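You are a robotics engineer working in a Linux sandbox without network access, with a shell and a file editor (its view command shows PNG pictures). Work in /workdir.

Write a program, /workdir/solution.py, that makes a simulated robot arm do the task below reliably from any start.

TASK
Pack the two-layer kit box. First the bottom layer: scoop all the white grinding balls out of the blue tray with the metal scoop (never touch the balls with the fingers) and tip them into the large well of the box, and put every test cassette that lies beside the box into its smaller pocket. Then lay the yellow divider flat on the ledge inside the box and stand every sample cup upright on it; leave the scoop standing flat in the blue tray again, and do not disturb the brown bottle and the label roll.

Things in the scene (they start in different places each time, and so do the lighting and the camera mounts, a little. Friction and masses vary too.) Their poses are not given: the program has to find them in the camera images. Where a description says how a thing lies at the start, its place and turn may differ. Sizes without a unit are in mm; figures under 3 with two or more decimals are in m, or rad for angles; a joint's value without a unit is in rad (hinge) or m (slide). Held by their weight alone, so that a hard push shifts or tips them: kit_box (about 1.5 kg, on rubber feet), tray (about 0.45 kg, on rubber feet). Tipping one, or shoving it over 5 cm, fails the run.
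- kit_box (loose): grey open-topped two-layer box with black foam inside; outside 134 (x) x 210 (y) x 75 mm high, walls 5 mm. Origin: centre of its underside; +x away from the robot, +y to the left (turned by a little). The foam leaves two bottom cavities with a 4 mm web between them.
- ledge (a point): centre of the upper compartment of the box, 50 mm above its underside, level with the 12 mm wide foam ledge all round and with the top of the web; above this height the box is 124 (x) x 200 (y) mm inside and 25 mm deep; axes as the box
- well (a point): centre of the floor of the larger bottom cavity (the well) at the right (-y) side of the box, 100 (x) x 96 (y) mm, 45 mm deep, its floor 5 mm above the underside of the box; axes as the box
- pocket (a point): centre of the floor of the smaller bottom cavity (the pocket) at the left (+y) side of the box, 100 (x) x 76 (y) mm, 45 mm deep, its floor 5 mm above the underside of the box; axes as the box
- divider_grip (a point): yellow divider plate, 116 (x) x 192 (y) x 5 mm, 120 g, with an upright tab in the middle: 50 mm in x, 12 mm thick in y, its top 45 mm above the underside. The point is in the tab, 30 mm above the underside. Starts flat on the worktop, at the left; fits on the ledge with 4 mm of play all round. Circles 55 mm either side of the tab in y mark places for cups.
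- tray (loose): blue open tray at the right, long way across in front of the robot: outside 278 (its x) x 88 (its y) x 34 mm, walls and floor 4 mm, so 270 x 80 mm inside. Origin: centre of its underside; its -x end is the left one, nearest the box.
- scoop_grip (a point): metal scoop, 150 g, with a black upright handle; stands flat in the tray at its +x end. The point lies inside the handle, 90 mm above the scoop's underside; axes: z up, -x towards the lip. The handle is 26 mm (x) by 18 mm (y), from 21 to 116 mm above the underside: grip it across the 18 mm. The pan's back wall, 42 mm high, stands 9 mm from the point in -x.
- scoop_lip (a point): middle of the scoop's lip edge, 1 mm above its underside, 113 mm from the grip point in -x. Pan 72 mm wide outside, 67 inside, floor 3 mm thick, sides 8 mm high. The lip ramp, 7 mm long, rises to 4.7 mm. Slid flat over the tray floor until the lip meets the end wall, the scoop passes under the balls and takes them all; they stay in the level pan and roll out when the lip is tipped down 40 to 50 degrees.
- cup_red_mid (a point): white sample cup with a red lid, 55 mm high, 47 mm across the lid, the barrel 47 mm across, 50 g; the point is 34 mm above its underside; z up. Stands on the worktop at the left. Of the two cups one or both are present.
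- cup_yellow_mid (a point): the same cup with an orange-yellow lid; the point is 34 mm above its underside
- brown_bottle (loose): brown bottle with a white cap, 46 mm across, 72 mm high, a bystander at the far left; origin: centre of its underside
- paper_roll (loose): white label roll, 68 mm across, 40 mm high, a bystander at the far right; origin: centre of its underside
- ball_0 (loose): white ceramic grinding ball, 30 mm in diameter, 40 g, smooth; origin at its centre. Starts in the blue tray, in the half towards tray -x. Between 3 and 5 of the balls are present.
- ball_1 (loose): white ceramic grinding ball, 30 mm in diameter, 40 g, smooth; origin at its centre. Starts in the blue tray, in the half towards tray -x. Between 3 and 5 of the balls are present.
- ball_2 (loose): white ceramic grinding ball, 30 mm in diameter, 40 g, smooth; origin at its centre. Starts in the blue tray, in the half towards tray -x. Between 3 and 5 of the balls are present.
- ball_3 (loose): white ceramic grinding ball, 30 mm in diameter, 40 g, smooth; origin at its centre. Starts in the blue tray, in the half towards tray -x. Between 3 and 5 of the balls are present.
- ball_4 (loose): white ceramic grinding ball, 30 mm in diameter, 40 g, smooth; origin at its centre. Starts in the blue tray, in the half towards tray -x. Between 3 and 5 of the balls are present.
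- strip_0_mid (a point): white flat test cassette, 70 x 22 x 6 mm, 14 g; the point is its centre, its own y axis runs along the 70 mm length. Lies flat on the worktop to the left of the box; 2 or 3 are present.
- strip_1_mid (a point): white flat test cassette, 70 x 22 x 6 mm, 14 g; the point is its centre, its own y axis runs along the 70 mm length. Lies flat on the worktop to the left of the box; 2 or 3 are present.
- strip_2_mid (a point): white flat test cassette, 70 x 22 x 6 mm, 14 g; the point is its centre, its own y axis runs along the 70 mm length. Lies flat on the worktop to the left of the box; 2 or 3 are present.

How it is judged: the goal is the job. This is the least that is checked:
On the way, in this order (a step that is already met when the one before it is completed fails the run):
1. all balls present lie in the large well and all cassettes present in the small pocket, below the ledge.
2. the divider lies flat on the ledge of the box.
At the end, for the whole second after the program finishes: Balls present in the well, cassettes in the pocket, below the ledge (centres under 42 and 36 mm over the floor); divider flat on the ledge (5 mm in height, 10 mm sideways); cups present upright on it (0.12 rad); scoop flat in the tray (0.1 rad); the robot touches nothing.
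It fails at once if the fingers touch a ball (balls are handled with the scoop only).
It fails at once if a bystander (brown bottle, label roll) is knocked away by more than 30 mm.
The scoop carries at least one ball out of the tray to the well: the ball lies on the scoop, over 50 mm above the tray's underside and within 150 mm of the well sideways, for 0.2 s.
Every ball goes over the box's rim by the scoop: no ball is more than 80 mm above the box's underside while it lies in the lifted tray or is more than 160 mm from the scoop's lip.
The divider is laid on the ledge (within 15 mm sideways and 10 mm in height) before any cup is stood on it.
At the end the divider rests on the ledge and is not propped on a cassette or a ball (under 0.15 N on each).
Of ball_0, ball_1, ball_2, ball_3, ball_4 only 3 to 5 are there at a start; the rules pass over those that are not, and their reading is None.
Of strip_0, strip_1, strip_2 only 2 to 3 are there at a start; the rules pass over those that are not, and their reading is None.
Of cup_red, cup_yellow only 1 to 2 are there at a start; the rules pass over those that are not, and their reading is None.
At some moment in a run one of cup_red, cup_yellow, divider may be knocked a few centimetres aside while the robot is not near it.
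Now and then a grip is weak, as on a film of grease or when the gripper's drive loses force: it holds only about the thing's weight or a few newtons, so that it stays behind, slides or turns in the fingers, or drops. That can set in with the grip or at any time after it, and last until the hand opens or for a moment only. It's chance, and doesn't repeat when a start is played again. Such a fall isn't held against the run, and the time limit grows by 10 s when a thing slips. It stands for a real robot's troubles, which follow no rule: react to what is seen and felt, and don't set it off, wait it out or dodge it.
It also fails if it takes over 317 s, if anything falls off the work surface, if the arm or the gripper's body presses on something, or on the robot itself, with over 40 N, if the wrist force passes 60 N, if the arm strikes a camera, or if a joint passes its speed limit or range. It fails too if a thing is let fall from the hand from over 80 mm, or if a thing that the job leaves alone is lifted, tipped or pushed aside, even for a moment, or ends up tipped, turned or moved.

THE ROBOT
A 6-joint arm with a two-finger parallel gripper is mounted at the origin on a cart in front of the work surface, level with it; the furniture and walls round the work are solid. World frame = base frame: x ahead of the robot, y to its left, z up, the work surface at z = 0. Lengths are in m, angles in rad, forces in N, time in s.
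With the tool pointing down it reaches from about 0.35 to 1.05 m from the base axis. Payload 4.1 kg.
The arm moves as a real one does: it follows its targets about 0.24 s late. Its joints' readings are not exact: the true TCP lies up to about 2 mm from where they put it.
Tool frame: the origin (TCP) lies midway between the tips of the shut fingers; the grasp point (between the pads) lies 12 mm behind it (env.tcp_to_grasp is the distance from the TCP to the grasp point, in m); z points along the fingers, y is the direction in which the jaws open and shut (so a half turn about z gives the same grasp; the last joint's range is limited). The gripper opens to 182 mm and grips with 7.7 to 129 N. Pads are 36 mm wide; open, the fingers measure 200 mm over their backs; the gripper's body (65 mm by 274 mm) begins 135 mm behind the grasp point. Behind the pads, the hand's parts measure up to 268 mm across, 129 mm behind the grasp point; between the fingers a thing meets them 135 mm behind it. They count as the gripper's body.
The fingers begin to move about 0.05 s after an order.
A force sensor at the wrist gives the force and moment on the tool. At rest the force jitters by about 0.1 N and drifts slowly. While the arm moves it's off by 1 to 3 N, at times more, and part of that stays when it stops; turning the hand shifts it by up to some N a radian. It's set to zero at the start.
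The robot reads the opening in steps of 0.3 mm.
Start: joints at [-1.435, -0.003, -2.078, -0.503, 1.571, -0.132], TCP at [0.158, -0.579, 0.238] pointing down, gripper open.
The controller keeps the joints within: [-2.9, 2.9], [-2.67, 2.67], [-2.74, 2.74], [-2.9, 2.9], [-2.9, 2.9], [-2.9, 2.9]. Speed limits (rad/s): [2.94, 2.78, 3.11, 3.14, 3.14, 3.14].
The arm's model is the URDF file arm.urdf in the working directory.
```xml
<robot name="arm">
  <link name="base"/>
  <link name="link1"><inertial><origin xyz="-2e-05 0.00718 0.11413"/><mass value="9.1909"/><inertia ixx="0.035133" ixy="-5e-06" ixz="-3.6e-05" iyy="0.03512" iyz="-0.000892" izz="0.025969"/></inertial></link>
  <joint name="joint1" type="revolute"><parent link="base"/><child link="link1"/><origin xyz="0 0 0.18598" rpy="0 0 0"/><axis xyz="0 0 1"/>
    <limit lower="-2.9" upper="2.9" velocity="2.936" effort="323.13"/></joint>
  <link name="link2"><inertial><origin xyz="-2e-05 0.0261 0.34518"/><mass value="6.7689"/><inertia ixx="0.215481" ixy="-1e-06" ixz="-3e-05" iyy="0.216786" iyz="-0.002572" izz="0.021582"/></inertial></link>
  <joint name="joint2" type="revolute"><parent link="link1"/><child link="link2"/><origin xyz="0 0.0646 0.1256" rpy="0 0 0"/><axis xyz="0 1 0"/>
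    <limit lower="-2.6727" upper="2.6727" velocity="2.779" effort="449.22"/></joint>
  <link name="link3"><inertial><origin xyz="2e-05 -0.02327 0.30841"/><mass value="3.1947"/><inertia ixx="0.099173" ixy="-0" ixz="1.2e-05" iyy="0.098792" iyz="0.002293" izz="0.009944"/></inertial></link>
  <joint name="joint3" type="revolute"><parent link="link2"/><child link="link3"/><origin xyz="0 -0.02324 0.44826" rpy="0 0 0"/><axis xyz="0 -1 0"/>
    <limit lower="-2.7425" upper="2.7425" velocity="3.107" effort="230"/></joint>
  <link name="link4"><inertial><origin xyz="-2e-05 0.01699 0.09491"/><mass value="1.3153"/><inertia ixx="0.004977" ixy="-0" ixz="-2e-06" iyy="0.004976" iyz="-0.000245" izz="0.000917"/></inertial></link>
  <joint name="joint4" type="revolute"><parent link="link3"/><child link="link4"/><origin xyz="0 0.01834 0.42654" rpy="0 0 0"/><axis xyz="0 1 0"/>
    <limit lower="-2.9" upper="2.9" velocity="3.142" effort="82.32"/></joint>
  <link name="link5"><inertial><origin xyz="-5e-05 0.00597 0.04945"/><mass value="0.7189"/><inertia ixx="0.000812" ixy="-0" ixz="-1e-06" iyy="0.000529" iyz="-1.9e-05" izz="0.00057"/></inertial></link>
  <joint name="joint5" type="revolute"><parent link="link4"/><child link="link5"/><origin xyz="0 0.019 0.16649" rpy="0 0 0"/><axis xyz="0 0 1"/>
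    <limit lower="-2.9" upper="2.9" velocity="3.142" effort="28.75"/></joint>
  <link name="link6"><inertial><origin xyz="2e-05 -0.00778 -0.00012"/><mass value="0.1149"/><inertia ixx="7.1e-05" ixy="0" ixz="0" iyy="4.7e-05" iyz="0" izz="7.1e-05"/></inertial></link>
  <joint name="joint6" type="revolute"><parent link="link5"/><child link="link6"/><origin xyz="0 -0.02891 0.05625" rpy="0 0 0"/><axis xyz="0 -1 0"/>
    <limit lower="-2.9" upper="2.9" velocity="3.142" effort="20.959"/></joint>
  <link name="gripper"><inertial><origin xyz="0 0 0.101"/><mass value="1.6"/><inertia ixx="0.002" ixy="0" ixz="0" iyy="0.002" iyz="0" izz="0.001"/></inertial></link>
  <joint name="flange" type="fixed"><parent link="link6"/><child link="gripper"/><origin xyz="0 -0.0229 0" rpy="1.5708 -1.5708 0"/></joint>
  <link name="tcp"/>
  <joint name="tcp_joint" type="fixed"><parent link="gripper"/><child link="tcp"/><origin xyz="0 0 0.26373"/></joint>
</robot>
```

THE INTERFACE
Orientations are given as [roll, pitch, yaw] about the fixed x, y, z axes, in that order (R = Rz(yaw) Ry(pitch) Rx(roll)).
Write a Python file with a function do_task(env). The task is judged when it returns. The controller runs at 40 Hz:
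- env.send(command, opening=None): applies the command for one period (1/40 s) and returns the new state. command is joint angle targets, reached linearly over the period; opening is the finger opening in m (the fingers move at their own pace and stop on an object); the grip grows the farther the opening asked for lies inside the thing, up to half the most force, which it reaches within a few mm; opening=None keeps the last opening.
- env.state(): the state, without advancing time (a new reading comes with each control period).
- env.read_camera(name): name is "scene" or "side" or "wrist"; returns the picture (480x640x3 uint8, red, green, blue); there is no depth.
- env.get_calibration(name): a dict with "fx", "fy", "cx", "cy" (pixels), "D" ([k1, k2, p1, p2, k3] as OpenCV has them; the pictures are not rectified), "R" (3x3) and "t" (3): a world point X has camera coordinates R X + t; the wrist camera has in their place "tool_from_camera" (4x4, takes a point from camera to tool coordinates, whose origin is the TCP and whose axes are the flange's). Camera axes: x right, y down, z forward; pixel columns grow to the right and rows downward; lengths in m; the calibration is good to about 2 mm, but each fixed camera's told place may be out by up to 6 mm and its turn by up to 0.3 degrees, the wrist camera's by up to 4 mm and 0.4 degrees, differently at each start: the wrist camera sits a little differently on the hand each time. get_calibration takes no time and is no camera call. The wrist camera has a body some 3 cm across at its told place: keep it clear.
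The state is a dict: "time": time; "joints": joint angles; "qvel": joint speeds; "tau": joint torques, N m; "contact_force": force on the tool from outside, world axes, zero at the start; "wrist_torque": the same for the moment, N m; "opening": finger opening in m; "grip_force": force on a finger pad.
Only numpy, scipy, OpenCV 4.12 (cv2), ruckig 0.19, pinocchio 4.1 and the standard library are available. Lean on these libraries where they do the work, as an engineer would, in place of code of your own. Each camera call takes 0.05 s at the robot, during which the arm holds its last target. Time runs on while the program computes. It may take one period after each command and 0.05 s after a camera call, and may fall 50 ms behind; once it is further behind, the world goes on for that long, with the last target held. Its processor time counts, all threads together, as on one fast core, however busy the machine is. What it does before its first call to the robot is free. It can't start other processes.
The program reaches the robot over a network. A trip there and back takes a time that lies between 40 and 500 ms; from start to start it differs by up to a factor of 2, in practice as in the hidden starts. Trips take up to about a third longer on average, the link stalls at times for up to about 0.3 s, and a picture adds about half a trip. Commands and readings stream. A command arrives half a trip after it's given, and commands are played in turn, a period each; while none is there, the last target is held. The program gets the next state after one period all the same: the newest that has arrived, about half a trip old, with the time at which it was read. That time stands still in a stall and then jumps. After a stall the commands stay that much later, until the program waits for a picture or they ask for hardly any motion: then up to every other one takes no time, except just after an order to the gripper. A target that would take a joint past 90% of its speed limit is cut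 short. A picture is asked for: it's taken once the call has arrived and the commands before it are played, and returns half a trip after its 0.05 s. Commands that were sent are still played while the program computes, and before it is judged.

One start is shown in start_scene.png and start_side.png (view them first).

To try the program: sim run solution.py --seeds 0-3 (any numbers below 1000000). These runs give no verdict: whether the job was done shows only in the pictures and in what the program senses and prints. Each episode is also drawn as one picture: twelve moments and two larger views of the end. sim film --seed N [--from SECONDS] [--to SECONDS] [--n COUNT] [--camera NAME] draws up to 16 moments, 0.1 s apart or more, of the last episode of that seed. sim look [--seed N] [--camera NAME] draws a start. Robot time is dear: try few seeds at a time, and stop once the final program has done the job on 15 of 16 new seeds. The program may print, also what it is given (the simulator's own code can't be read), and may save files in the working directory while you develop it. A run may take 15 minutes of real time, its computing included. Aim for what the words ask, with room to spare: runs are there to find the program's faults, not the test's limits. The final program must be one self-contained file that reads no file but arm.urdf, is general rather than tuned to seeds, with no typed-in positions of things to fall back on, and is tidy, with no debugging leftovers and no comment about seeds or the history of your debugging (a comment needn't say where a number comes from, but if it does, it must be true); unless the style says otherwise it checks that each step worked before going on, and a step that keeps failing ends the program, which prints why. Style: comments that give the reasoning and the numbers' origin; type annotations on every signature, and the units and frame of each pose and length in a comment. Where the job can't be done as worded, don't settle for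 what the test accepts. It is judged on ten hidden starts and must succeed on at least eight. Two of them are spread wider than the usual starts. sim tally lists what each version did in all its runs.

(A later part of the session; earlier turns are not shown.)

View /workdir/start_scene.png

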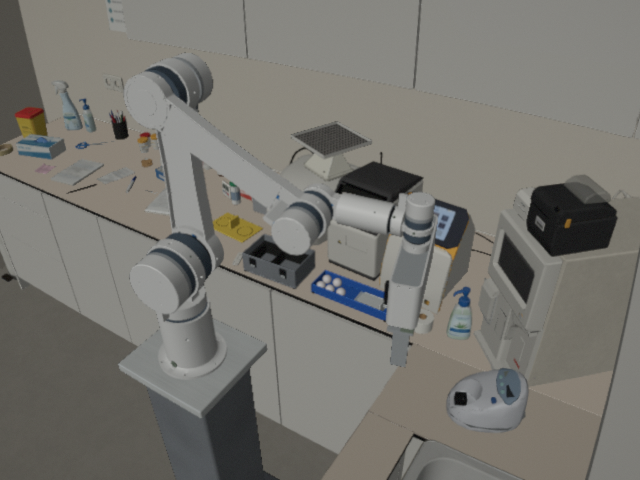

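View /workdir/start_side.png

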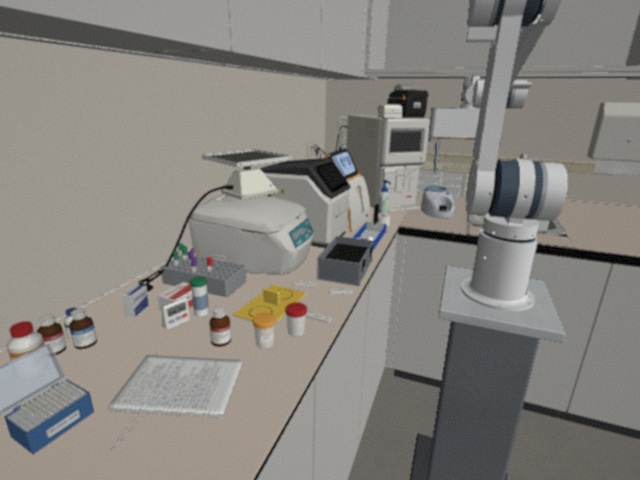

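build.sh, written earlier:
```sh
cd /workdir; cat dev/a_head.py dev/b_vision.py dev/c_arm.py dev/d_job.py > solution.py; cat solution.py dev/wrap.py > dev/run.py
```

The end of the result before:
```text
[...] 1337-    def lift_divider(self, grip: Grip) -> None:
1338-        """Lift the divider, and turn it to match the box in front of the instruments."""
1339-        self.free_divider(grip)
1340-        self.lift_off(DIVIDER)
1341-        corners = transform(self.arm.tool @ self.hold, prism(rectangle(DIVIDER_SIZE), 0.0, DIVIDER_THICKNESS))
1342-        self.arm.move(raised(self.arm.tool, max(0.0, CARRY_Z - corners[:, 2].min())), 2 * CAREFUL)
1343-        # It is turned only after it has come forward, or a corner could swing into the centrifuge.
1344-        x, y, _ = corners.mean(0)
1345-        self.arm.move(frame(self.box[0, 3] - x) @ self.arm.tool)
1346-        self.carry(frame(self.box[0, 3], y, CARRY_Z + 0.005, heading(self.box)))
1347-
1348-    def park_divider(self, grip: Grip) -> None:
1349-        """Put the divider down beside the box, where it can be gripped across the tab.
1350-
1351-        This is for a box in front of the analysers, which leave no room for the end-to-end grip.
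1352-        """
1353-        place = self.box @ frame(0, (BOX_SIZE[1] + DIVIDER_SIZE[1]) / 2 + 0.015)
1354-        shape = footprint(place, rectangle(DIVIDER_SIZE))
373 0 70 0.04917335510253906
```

```bash
cd /workdir; sed -i 's/with 15 mm of room for an upright hand/with 25 mm of room for an upright hand/; s/hand_gap - 0.015/hand_gap - 0.025/' dev/d_job.py; sh dev/build.sh; python dev/t.py; sim run solution.py --seeds 119-124
```

```text
373 0 70 0.04776787757873535
seed 119: ran (193.36 s, 3.06 s of it while the program computed)
  peaks (forces smoothed over 0.04 s; joint_speed as a share of its limit): {'wrist_N': 9.24, 'joint_speed': 0.51}
  printed:
     15.7 s  finding the box and the tray: done
     67.9 s  scooping the balls: done
    115.9 s  packing the cassettes: done
    165.2 s  laying the divider: done
    192.0 s  standing the cups: done
seed 120: ran (197.56 s, 3.55 s of it while the program computed)
  peaks (forces smoothed over 0.04 s; joint_speed as a share of its limit): {'wrist_N': 3.68, 'joint_speed': 0.58}
  printed:
     15.8 s  finding the box and the tray: done
     66.3 s  scooping the balls: done
    The grip has only 1 N; gripping again
    114.4 s  packing the cassettes: done
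    143.1 s  laying the divider: done
    196.2 s  standing the cups: done
seed 121: ran (209.81 s, 3.16 s of it while the program computed)
  peaks (forces smoothed over 0.04 s; joint_speed as a share of its limit): {'wrist_N': 26.44, 'joint_speed': 0.66}
  printed:
     15.3 s  finding the box and the tray: done
    The grip has only 27 N; gripping again
    The grip has only 5 N; gripping again
     32.5 s  scooping the balls: the hand bumped into something
     80.9 s  scooping the balls: done
    128.7 s  packing the cassettes: done
    156.8 s  laying the divider: done
    208.4 s  standing the cups: done
seed 122: ran (195.15 s, 3.05 s of it while the program computed)
  peaks (forces smoothed over 0.04 s; joint_speed as a share of its limit): {'wrist_N': 3.96, 'joint_speed': 0.58}
  printed:
     16.6 s  finding the box and the tray: done
     67.3 s  scooping the balls: done
    137.0 s  packing the cassettes: done
    165.8 s  laying the divider: done
    193.8 s  standing the cups: done
seed 123: ran (202.59 s, 2.92 s of it while the program computed)
  peaks (forces smoothed over 0.04 s; joint_speed as a share of its limit): {'wrist_N': 3.4, 'joint_speed': 0.51}
  printed:
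     16.1 s  finding the box and the tray: done
     68.6 s  scooping the balls: done
    117.8 s  packing the cassettes: done
    147.8 s  laying the divider: done
    201.2 s  standing the cups: done
seed 124: ran (164.74 s, 2.42 s of it while the program computed)
  peaks (forces smoothed over 0.04 s; joint_speed as a share of its limit): {'wrist_N': 3.08, 'joint_speed': 0.51}
  printed:
     15.0 s  finding the box and the tray: done
     64.1 s  scooping the balls: done
    110.5 s  packing the cassettes: done
    138.3 s  laying the divider: done
    163.4 s  standing the cups: done
seed 119 drawn, picture: /workdir/pics/film_54_119.png
seed 120 drawn, picture: /workdir/pics/film_54_120.png
seed 121 drawn, picture: /workdir/pics/film_54_121.png
seed 122 drawn, picture: /workdir/pics/film_54_122.png
seed 123 drawn, picture: /workdir/pics/film_54_123.png
seed 124 drawn, picture: /workdir/pics/film_54_124.png
6 run
```

```bash
cd /workdir; sim film --seed 121 --from 22 --to 37 --n 16 --camera wrist; python dev/chk.py 119:67.9:115.9 120:66.3:114.4 121:80.9:128.7 122:67.3:137 123:68.6:117.8 124:64.1:110.5; ls -t pics/part*_121.png | tail -1 | xargs -I{} cp {} dev/z2.png; sim tally | tail -4
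```

View /workdir/dev/z.png

View /workdir/dev/z2.png

```text
picture: /workdir/pics/part_44_121.png
version 15, solution.py: 11 runs, on seeds 108,110-119; peak wrist force 4 N, highest fall 57 mm, largest shift of a thing to be left alone 0 mm
version 16, dev/run.py: 1 runs, on seeds 119; peak wrist force 23 N, highest fall 40 mm, largest shift of a thing to be left alone 0 mm
version 17, dev/run.py: 1 runs, on seeds 119; peak wrist force 4 N, highest fall 54 mm, largest shift of a thing to be left alone 0 mm
version 18, solution.py as it stands: 6 runs, on seeds 119-124; peak wrist force 26 N, highest fall 57 mm, largest shift of a thing to be left alone 6 mm
```

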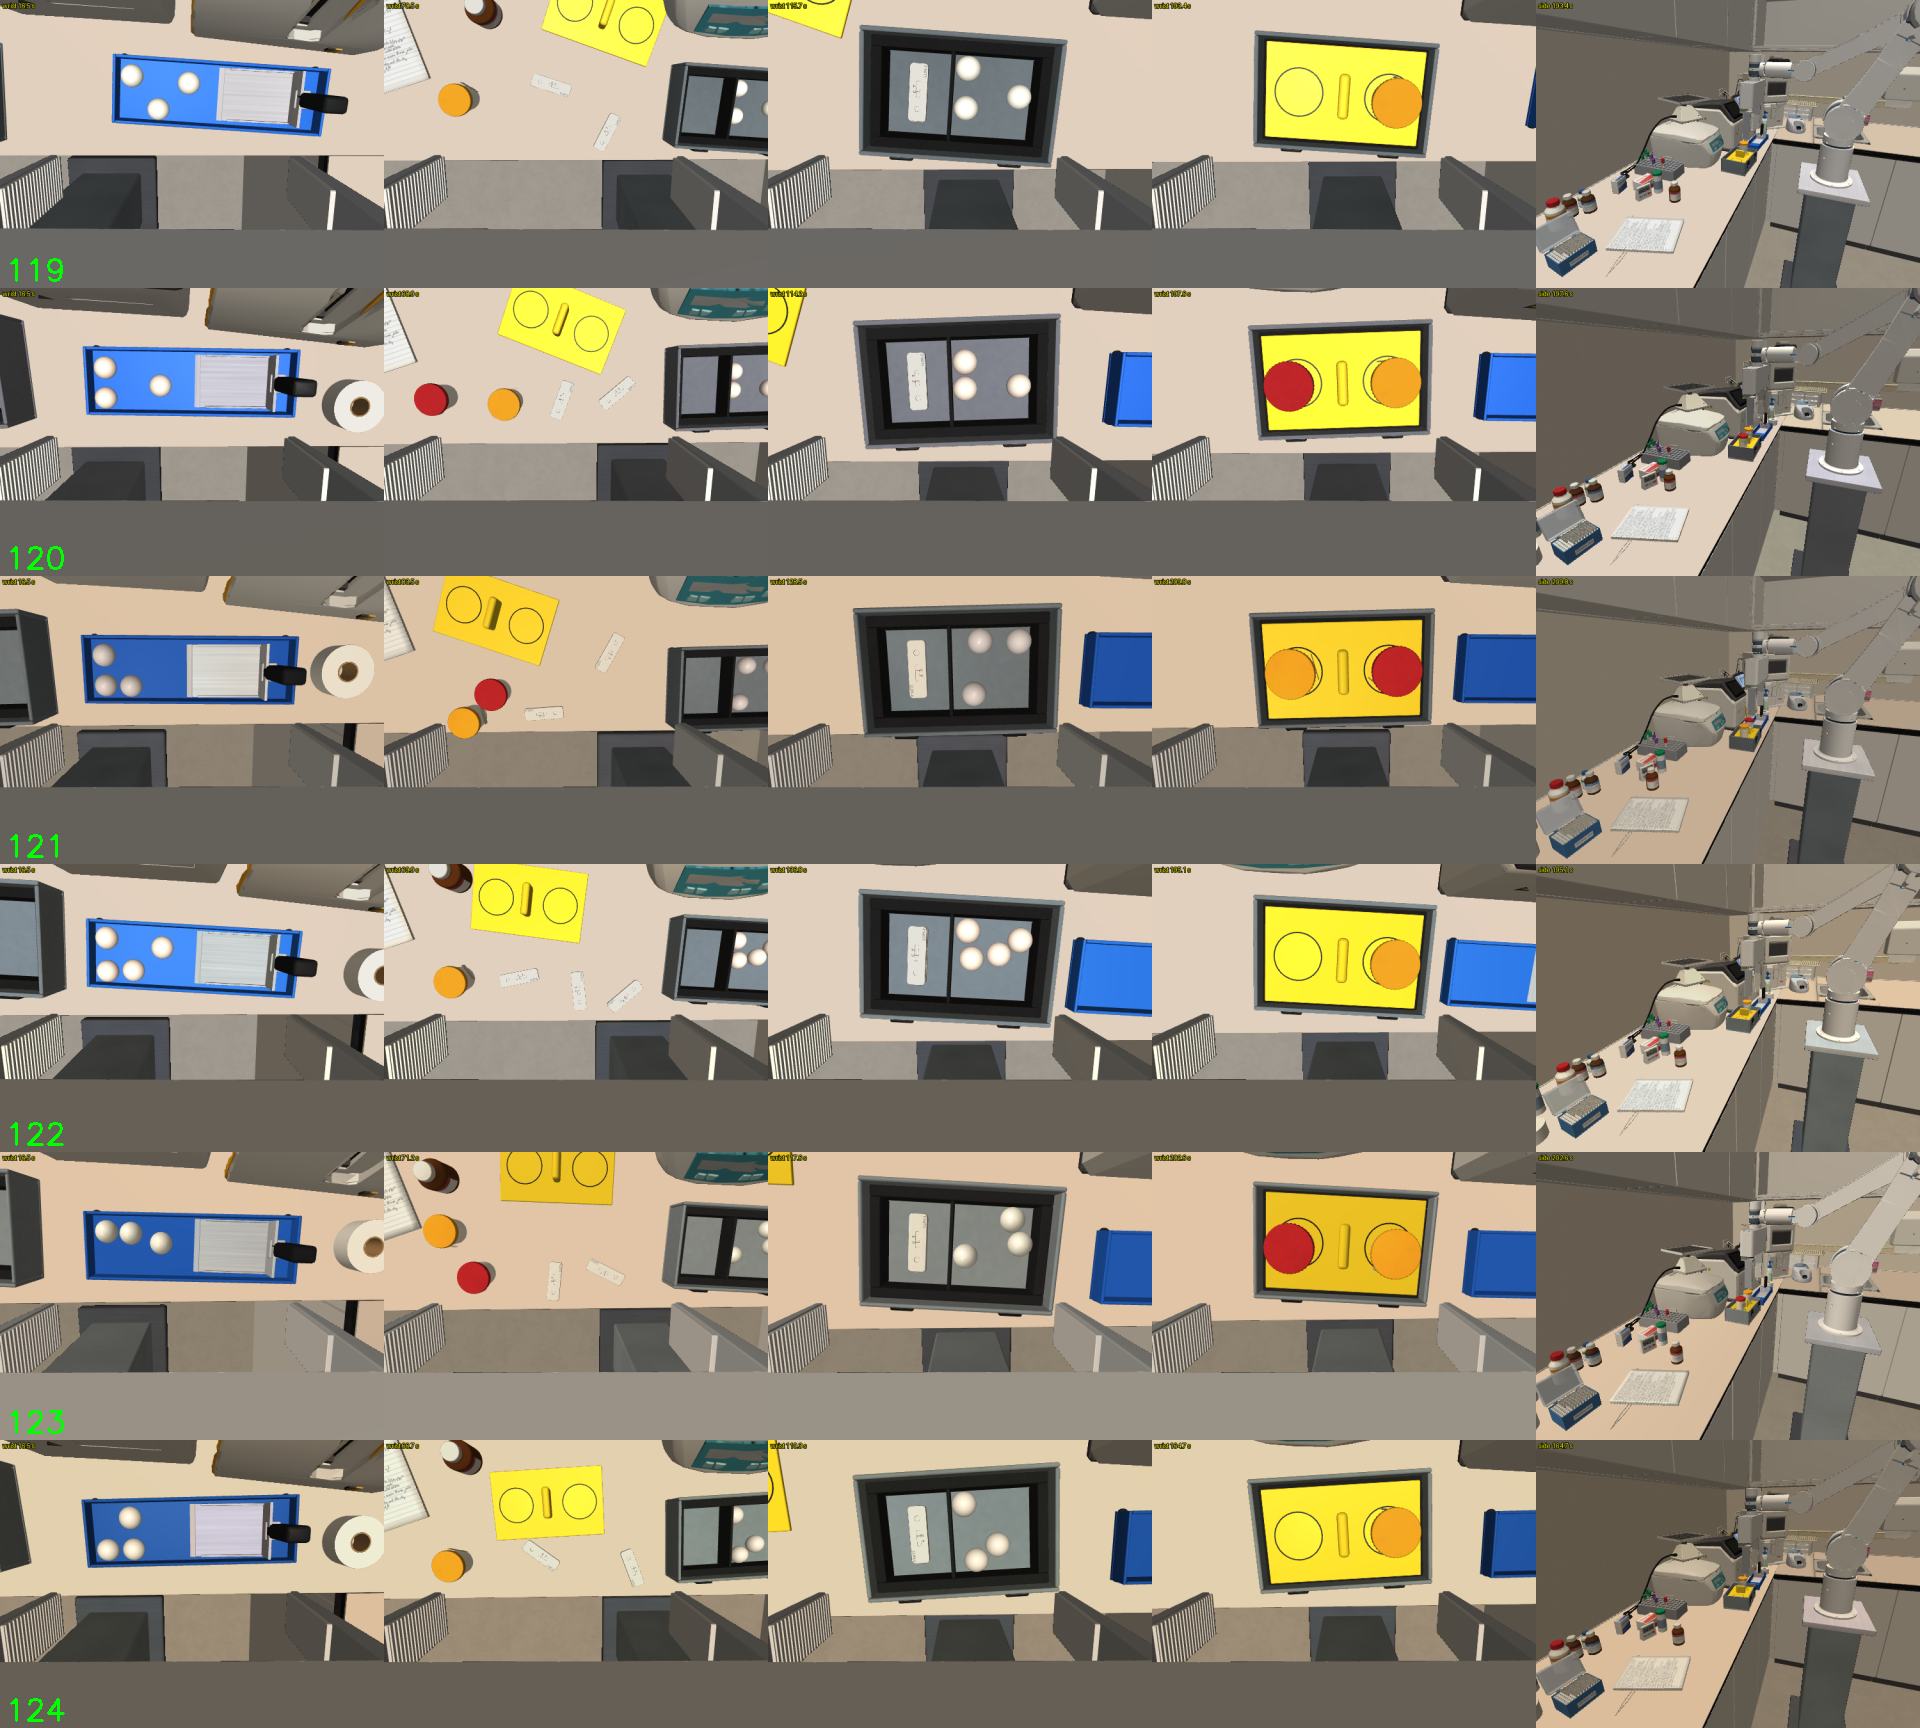

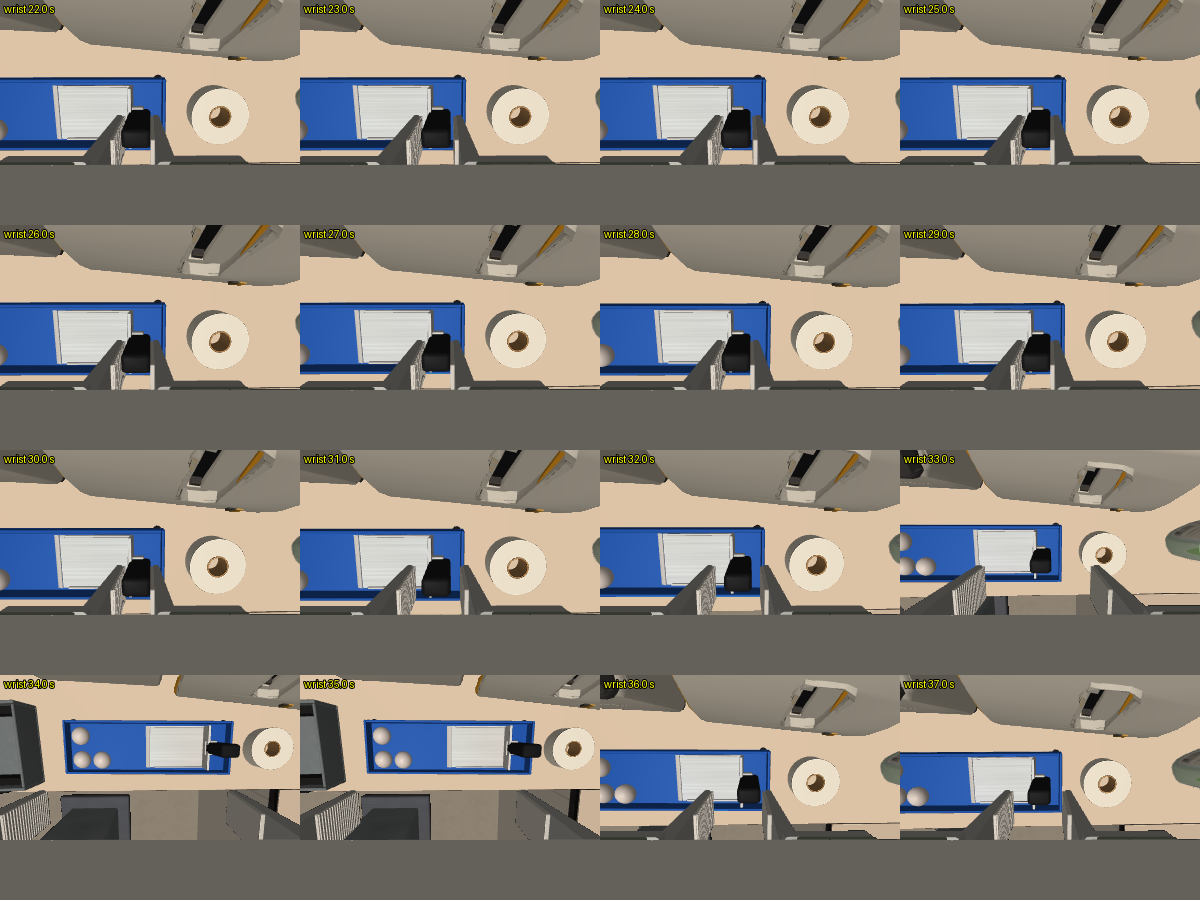

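```bash
cd /workdir; a=$(sim film --seed 121 --from 26.2 --to 29.2 --n 16 --camera wrist | cut -d' ' -f2); b=$(sim film --seed 122 --from 0 --to 195 --n 16 --camera side| cut -d' ' -f2); cp $a dev/z.png; cp $b dev/z2.png
cat solution.py dev/wrap.py > dev/run2.py; cat >> dev/run2.py <<'E'
Job.pour=lambda s:(_ for _ in ()).throw(KeyboardInterrupt())
Job.return_scoop=lambda s:None
_d=do_task
def do_task(env):
    try:_d(env)
    except KeyboardInterrupt: pass
E
sim run dev/run2.py --seeds 121
```

View /workdir/dev/z.png

View /workdir/dev/z2.png

```text
seed 121: ran (35.33 s, 0.28 s of it while the program computed)
  peaks (forces smoothed over 0.04 s; joint_speed as a share of its limit): {'wrist_N': 3.46, 'joint_speed': 0.51}
  printed:
    tag 411840
        survey 15.2 ([457.0, 12.5, 0.0, 0.0, -0.0, 1.1], [454.4, -283.3, 0.0, 0.0, 0.0, -90.8], [-3.0, -0.7, 3.2, -0.3, 0.1, 0.4])
     15.2 s  finding the box and the tray: done
        look_at_scoop 16.9 ([108.1, -1.7, 4.0, -0.0, -0.0, 0.3], 3)
        take 22.6 ([445.2, -391.3, 79.0, -180.0, 0.0, -0.4], 50, 0.0, 25.7)
        seen_hold 22.9 [-0.9, 0.0, 0.0, 0.0, 0.0, -0.3]
        seen_hold 30.7 [0.0, 0.0, -0.0, 0.0, 0.0, -0.0]
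        seen_hold 30.7 [-0.0, -0.0, -0.0, 0.0, 0.0, 0.0]
        seen_hold 32.4 [0.0, 0.0, -0.3, 0.0, -0.0, 0.0]
seed 121 drawn, picture: /workdir/pics/film_55_121.png
1 run
```

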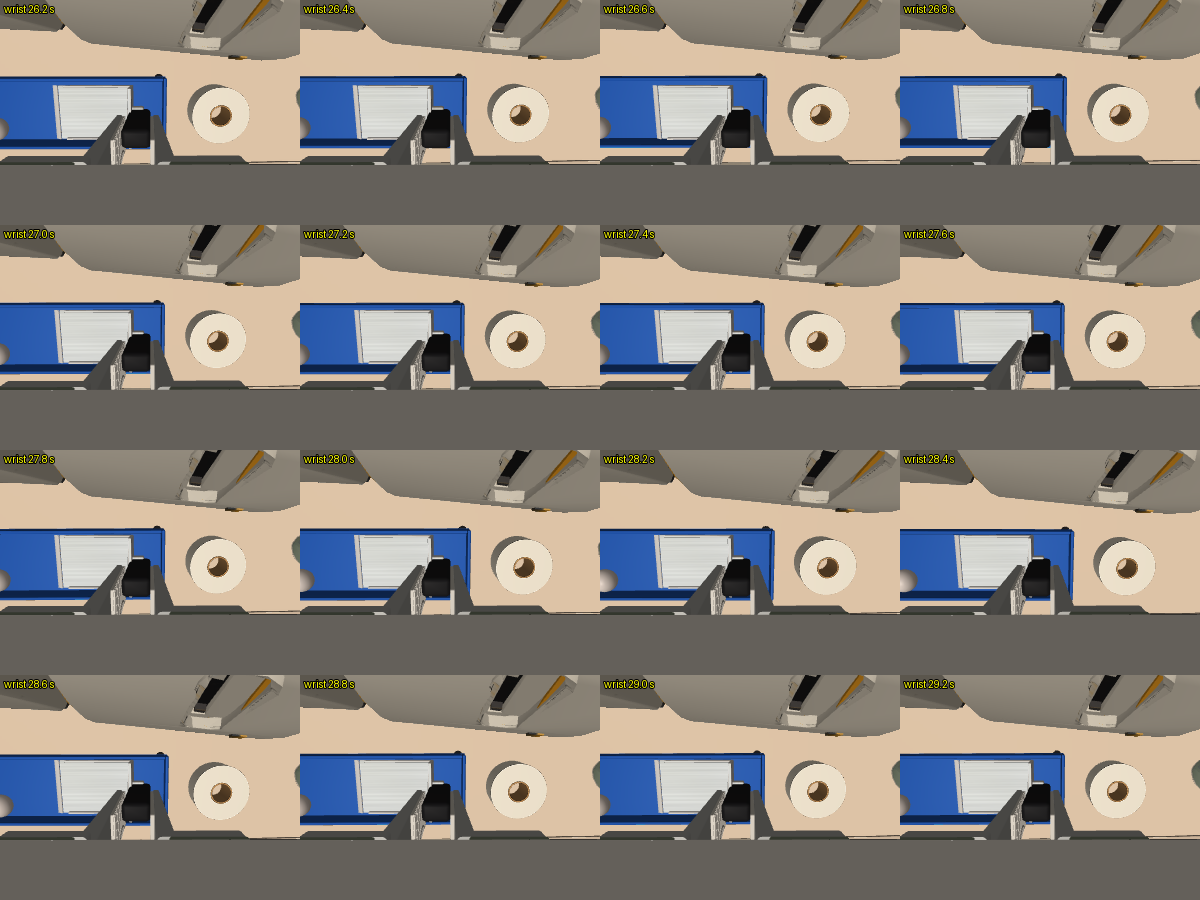

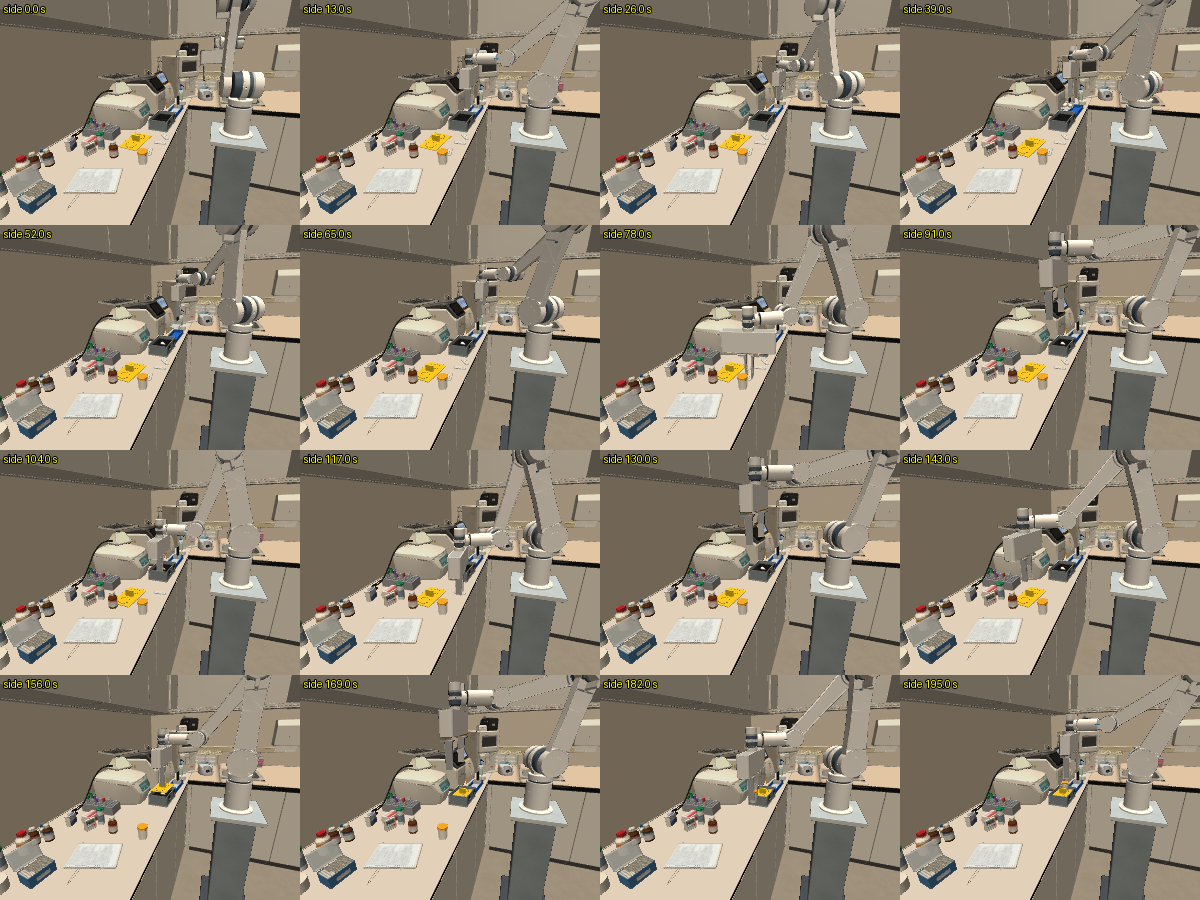

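```bash
cd /workdir; python - <<'E'
import subprocess,re,cv2,numpy as np
for t in (5,25,40,140,150,152,154,160,194):
    o=subprocess.run(f'sim film --seed 122 --from {t} --to {t+0.1} --n 1 --camera side',shell=True,capture_output=True,text=True).stdout
    im=cv2.imread(re.search(r'/\S+png',o).group(0)).astype(float);k=im.shape[0]/225
    c=im[int(144*k):int(162*k),int(106*k):int(120*k)];b,g,r=c.transpose(2,0,1);m=(r<130)&(g<.65*r)
    ys,xs=np.nonzero(m);print(t,im.shape,m.sum(),xs.mean().round(2),ys.mean().round(2))
E
sim run solution.py --seeds 125-130
```

```text
5 (450, 1200, 3) 224 14.63 10.4
25 (450, 1200, 3) 224 14.63 10.4
40 (450, 1200, 3) 231 12.98 11.54
140 (450, 1200, 3) 231 12.98 11.54
150 (450, 1200, 3) 232 13.0 11.5
152 (450, 1200, 3) 231 12.98 11.54
154 (450, 1200, 3) 231 12.98 11.54
160 (450, 1200, 3) 231 12.98 11.54
194 (450, 1200, 3) 231 12.98 11.54
seed 125: ran (254.22 s, 4.39 s of it while the program computed)
  peaks (forces smoothed over 0.04 s; joint_speed as a share of its limit): {'wrist_N': 4.27, 'joint_speed': 0.51}
  printed:
     15.5 s  finding the box and the tray: done
     65.7 s  scooping the balls: done
    131.4 s  packing the cassettes: done
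    143.7 s  laying the divider: the grip is too weak to carry it
    The grip has only 25 N; gripping again
    165.9 s  laying the divider: the grip is too weak to carry it
    202.0 s  laying the divider: done
    252.8 s  standing the cups: done
seed 126: ran (201.11 s, 2.7 s of it while the program computed)
  peaks (forces smoothed over 0.04 s; joint_speed as a share of its limit): {'wrist_N': 3.68, 'joint_speed': 0.51}
  printed:
     15.9 s  finding the box and the tray: done
     67.5 s  scooping the balls: done
    114.9 s  packing the cassettes: done
    The grip has only 40 N; gripping again
    146.5 s  laying the divider: done
    199.7 s  standing the cups: done
seed 127: ran (228.64 s, 4.26 s of it while the program computed)
  peaks (forces smoothed over 0.04 s; joint_speed as a share of its limit): {'wrist_N': 7.73, 'joint_speed': 0.57}
  printed:
     16.1 s  finding the box and the tray: done
     69.9 s  scooping the balls: done
    141.6 s  packing the cassettes: done
    173.3 s  laying the divider: done
    189.4 s  standing the cups: the grip is too weak to carry it
    227.2 s  standing the cups: done
seed 128: ran (92.39 s, 0.59 s of it while the program computed)
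  peaks (forces smoothed over 0.04 s; joint_speed as a share of its limit): {'wrist_N': 26.36, 'joint_speed': 0.51}
  printed:
     15.7 s  finding the box and the tray: done
     17.5 s  scooping the balls: the scoop is not standing flat in the tray
     52.3 s  scooping the balls: the hand bumped into something
     89.3 s  scooping the balls: the scoop is not standing flat in the tray
     90.9 s  scooping the balls: the scoop is not standing flat in the tray
    Stopped: scooping the balls failed 4 times
seed 129: ran (194.92 s, 3.09 s of it while the program computed)
  peaks (forces smoothed over 0.04 s; joint_speed as a share of its limit): {'wrist_N': 3.72, 'joint_speed': 0.51}
  printed:
     16.0 s  finding the box and the tray: done
     68.2 s  scooping the balls: done
    136.5 s  packing the cassettes: done
    166.3 s  laying the divider: done
    193.5 s  standing the cups: done
seed 130: ran (174.02 s, 2.43 s of it while the program computed)
  peaks (forces smoothed over 0.04 s; joint_speed as a share of its limit): {'wrist_N': 3.34, 'joint_speed': 0.51}
  printed:
     15.4 s  finding the box and the tray: done
     65.9 s  scooping the balls: done
    The grip has only 4 N; gripping again
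    114.7 s  packing the cassettes: done
    144.2 s  laying the divider: done
    172.7 s  standing the cups: done
seed 125 drawn, picture: /workdir/pics/film_61_125.png
seed 126 drawn, picture: /workdir/pics/film_61_126.png
seed 127 drawn, picture: /workdir/pics/film_61_127.png
seed 128 drawn, picture: /workdir/pics/film_61_128.png
seed 129 drawn, picture: /workdir/pics/film_61_129.png
seed 130 drawn, picture: /workdir/pics/film_61_130.png
6 run
```

```bash
cd /workdir; a=$(sim film --seed 128 --from 16.5 --to 91.5 --n 16 --camera wrist | cut -d' ' -f2); b=$(sim film --seed 128 --from 37 --to 54 --n 16 --camera wrist| cut -d' ' -f2); c=$(sim film --seed 125 --from 140 --to 170 --n 16 --camera wrist| cut -d' ' -f2); cp $a dev/z.png; cp $b dev/z2.png; cp $c dev/z3.png
```

View /workdir/dev/z.png

View /workdir/dev/z2.png

View /workdir/dev/z3.png

View /workdir/pics/film_61_128.png

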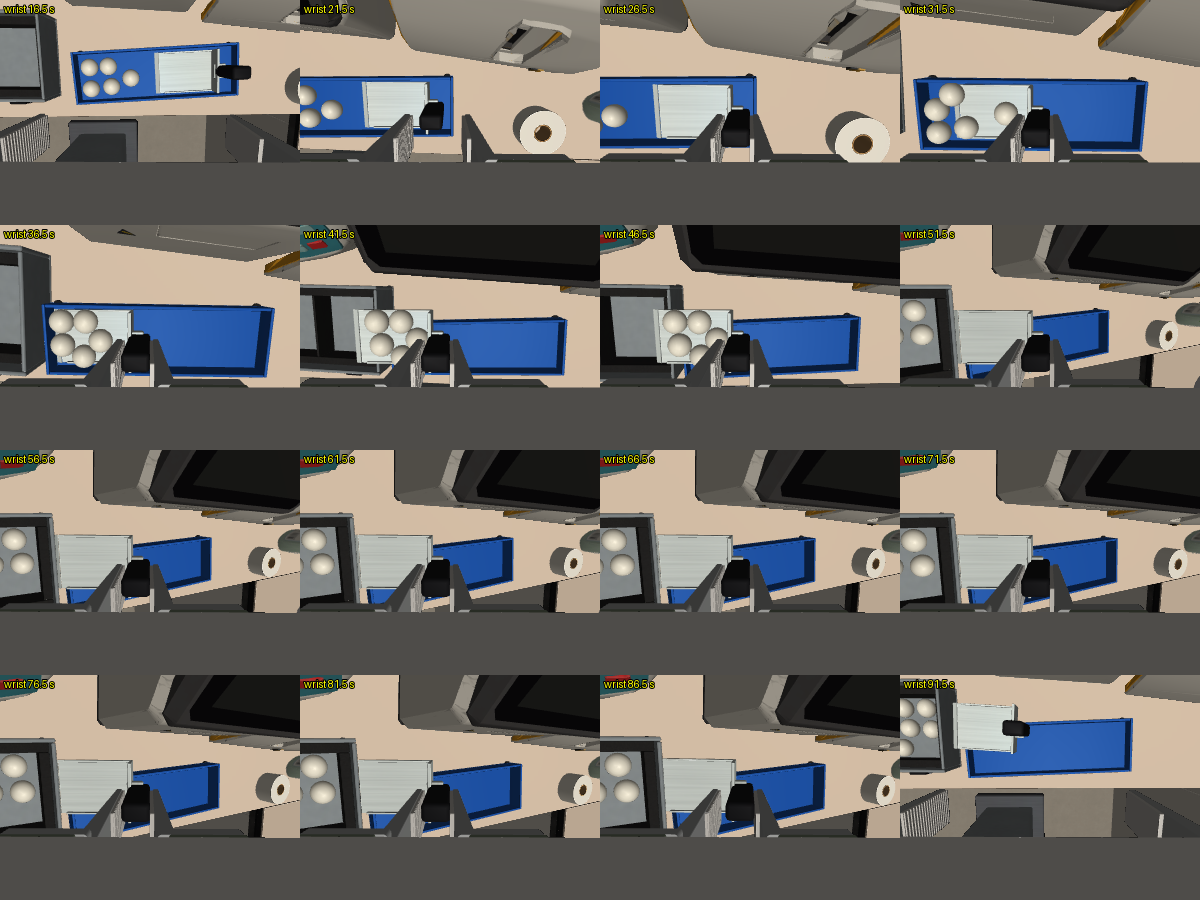

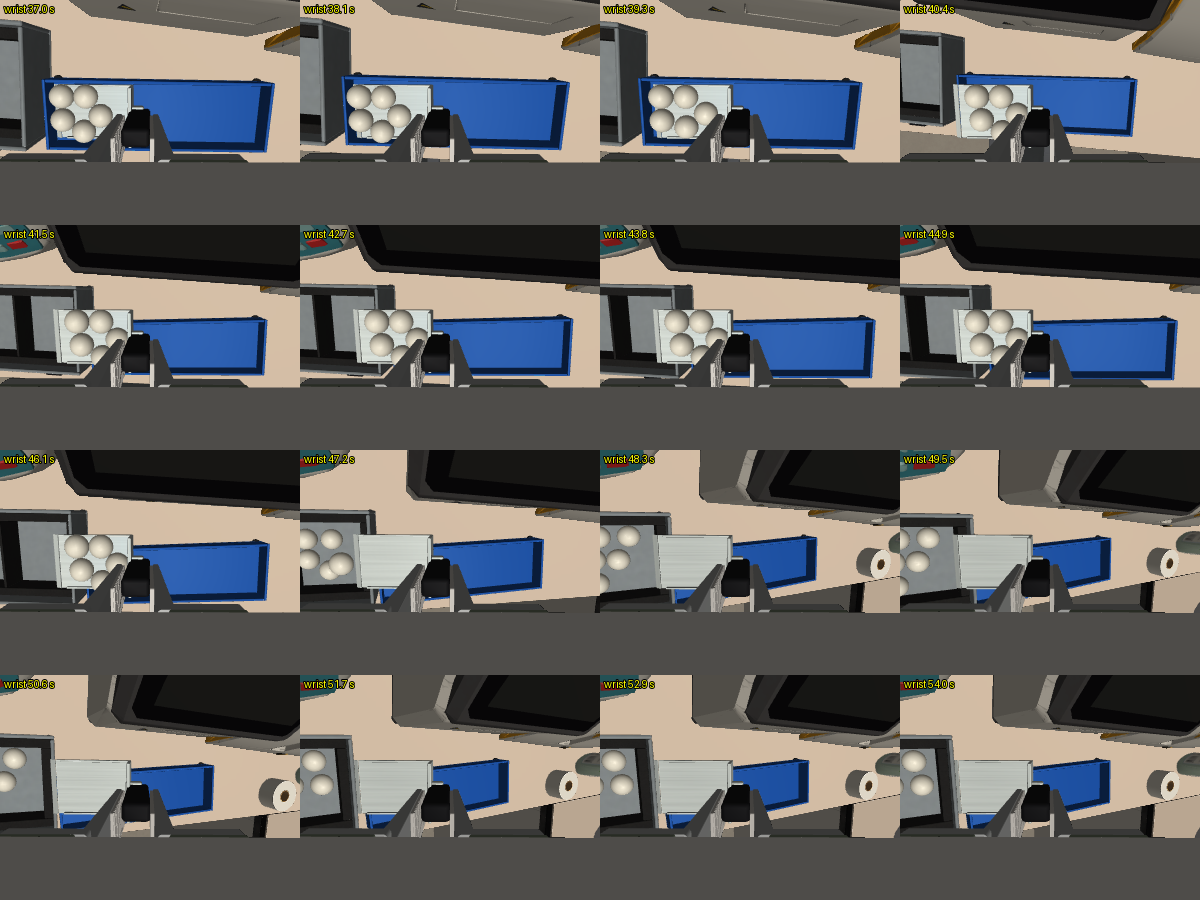

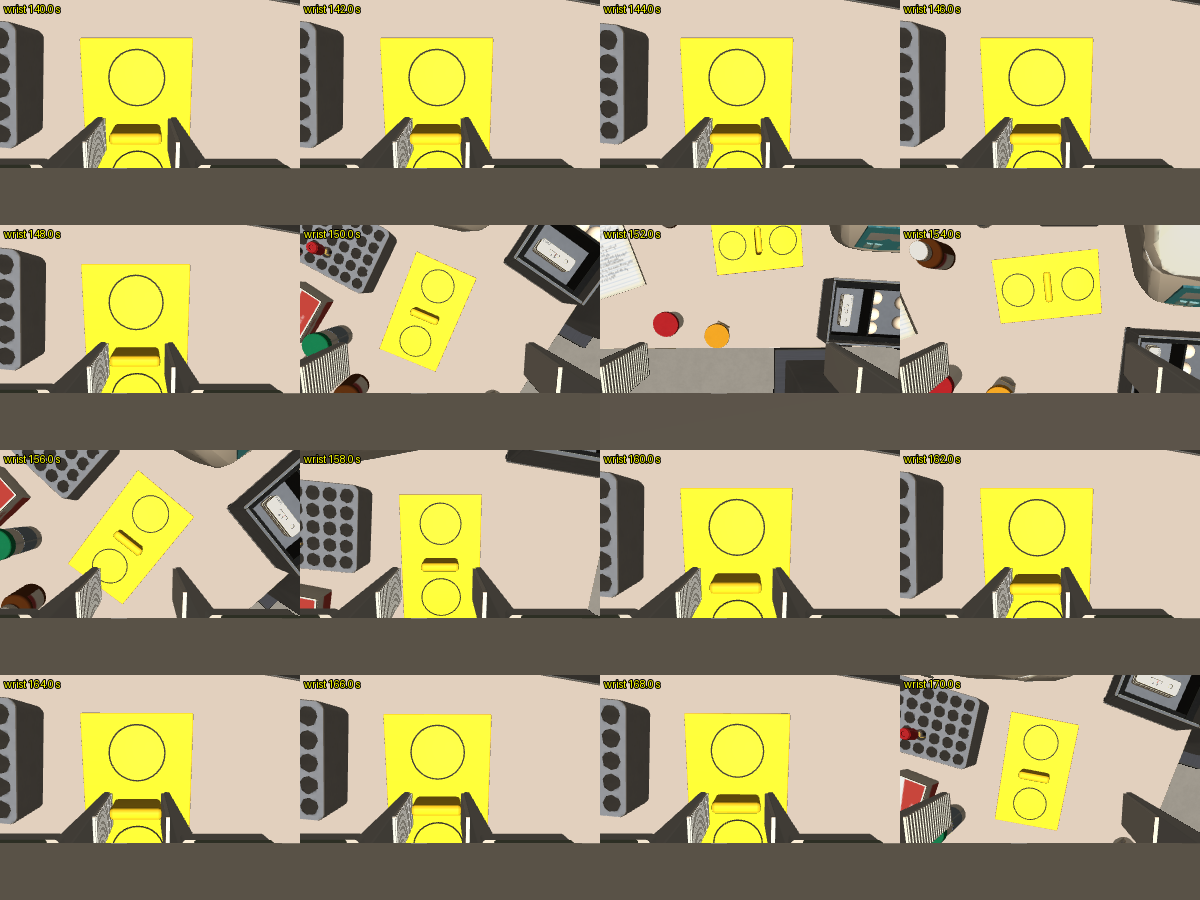

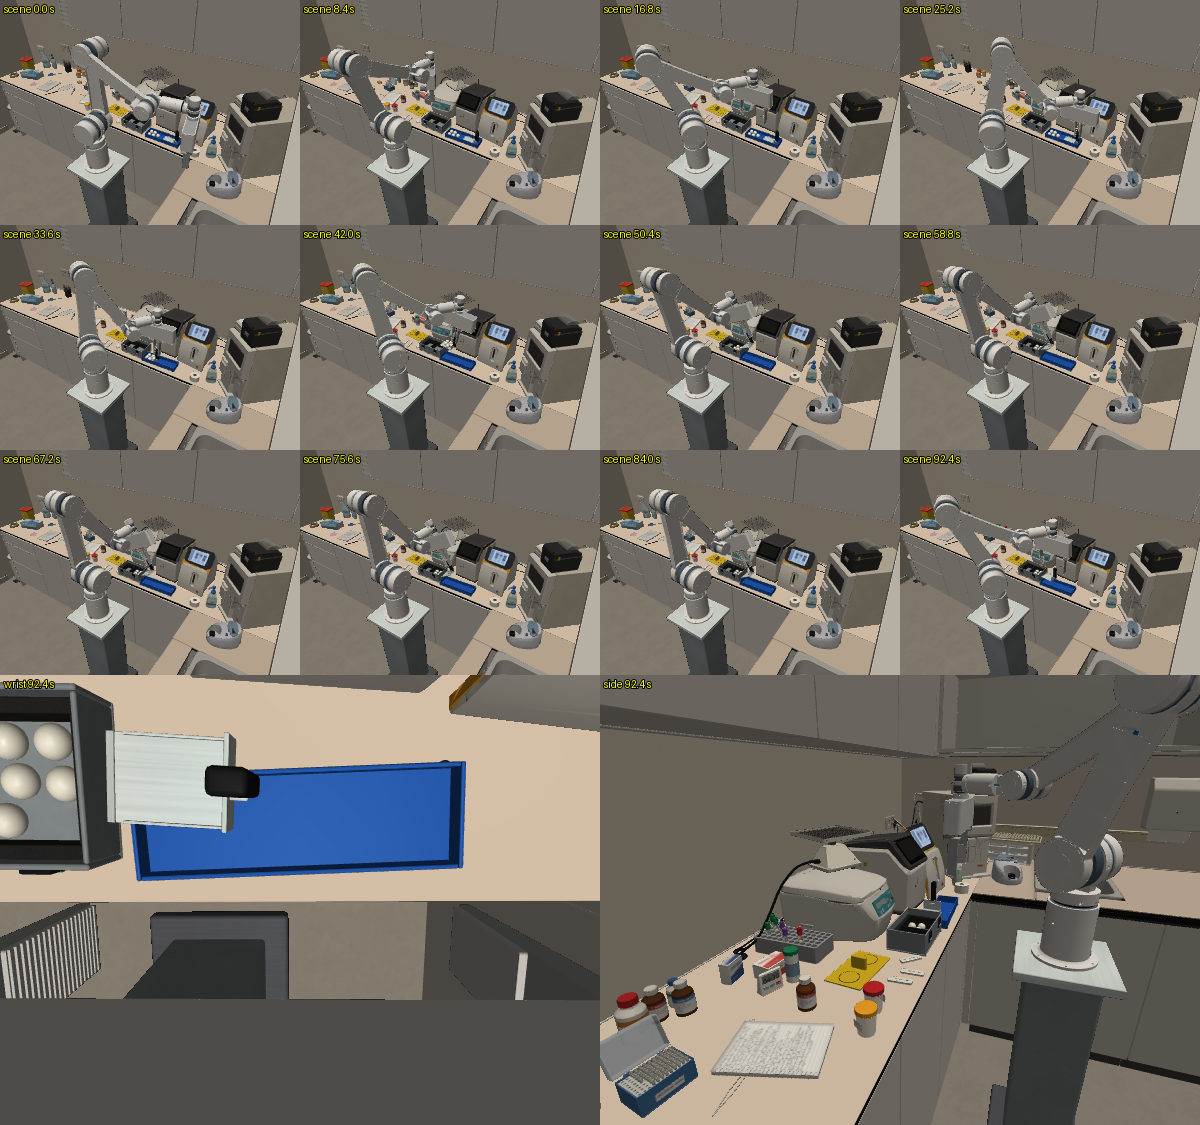

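Call bash:
```json
{"restart": true}
```

```bash
cd /workdir; python -m pyflakes solution.py; grep -n -i -E "seed|debug|pickle|open\(['\"]" solution.py; timeout 20 sim tally | tail -3; timeout 70 python dev/chk.py 125:65.7:131.4 126:67.5:114.9 127:69.9:141.6 129:68.2:136.5 130:65.9:114.7; cp dev/z.png dev/za.png; timeout 540 sim run solution.py --seeds 131-135
```

View /workdir/dev/za.png

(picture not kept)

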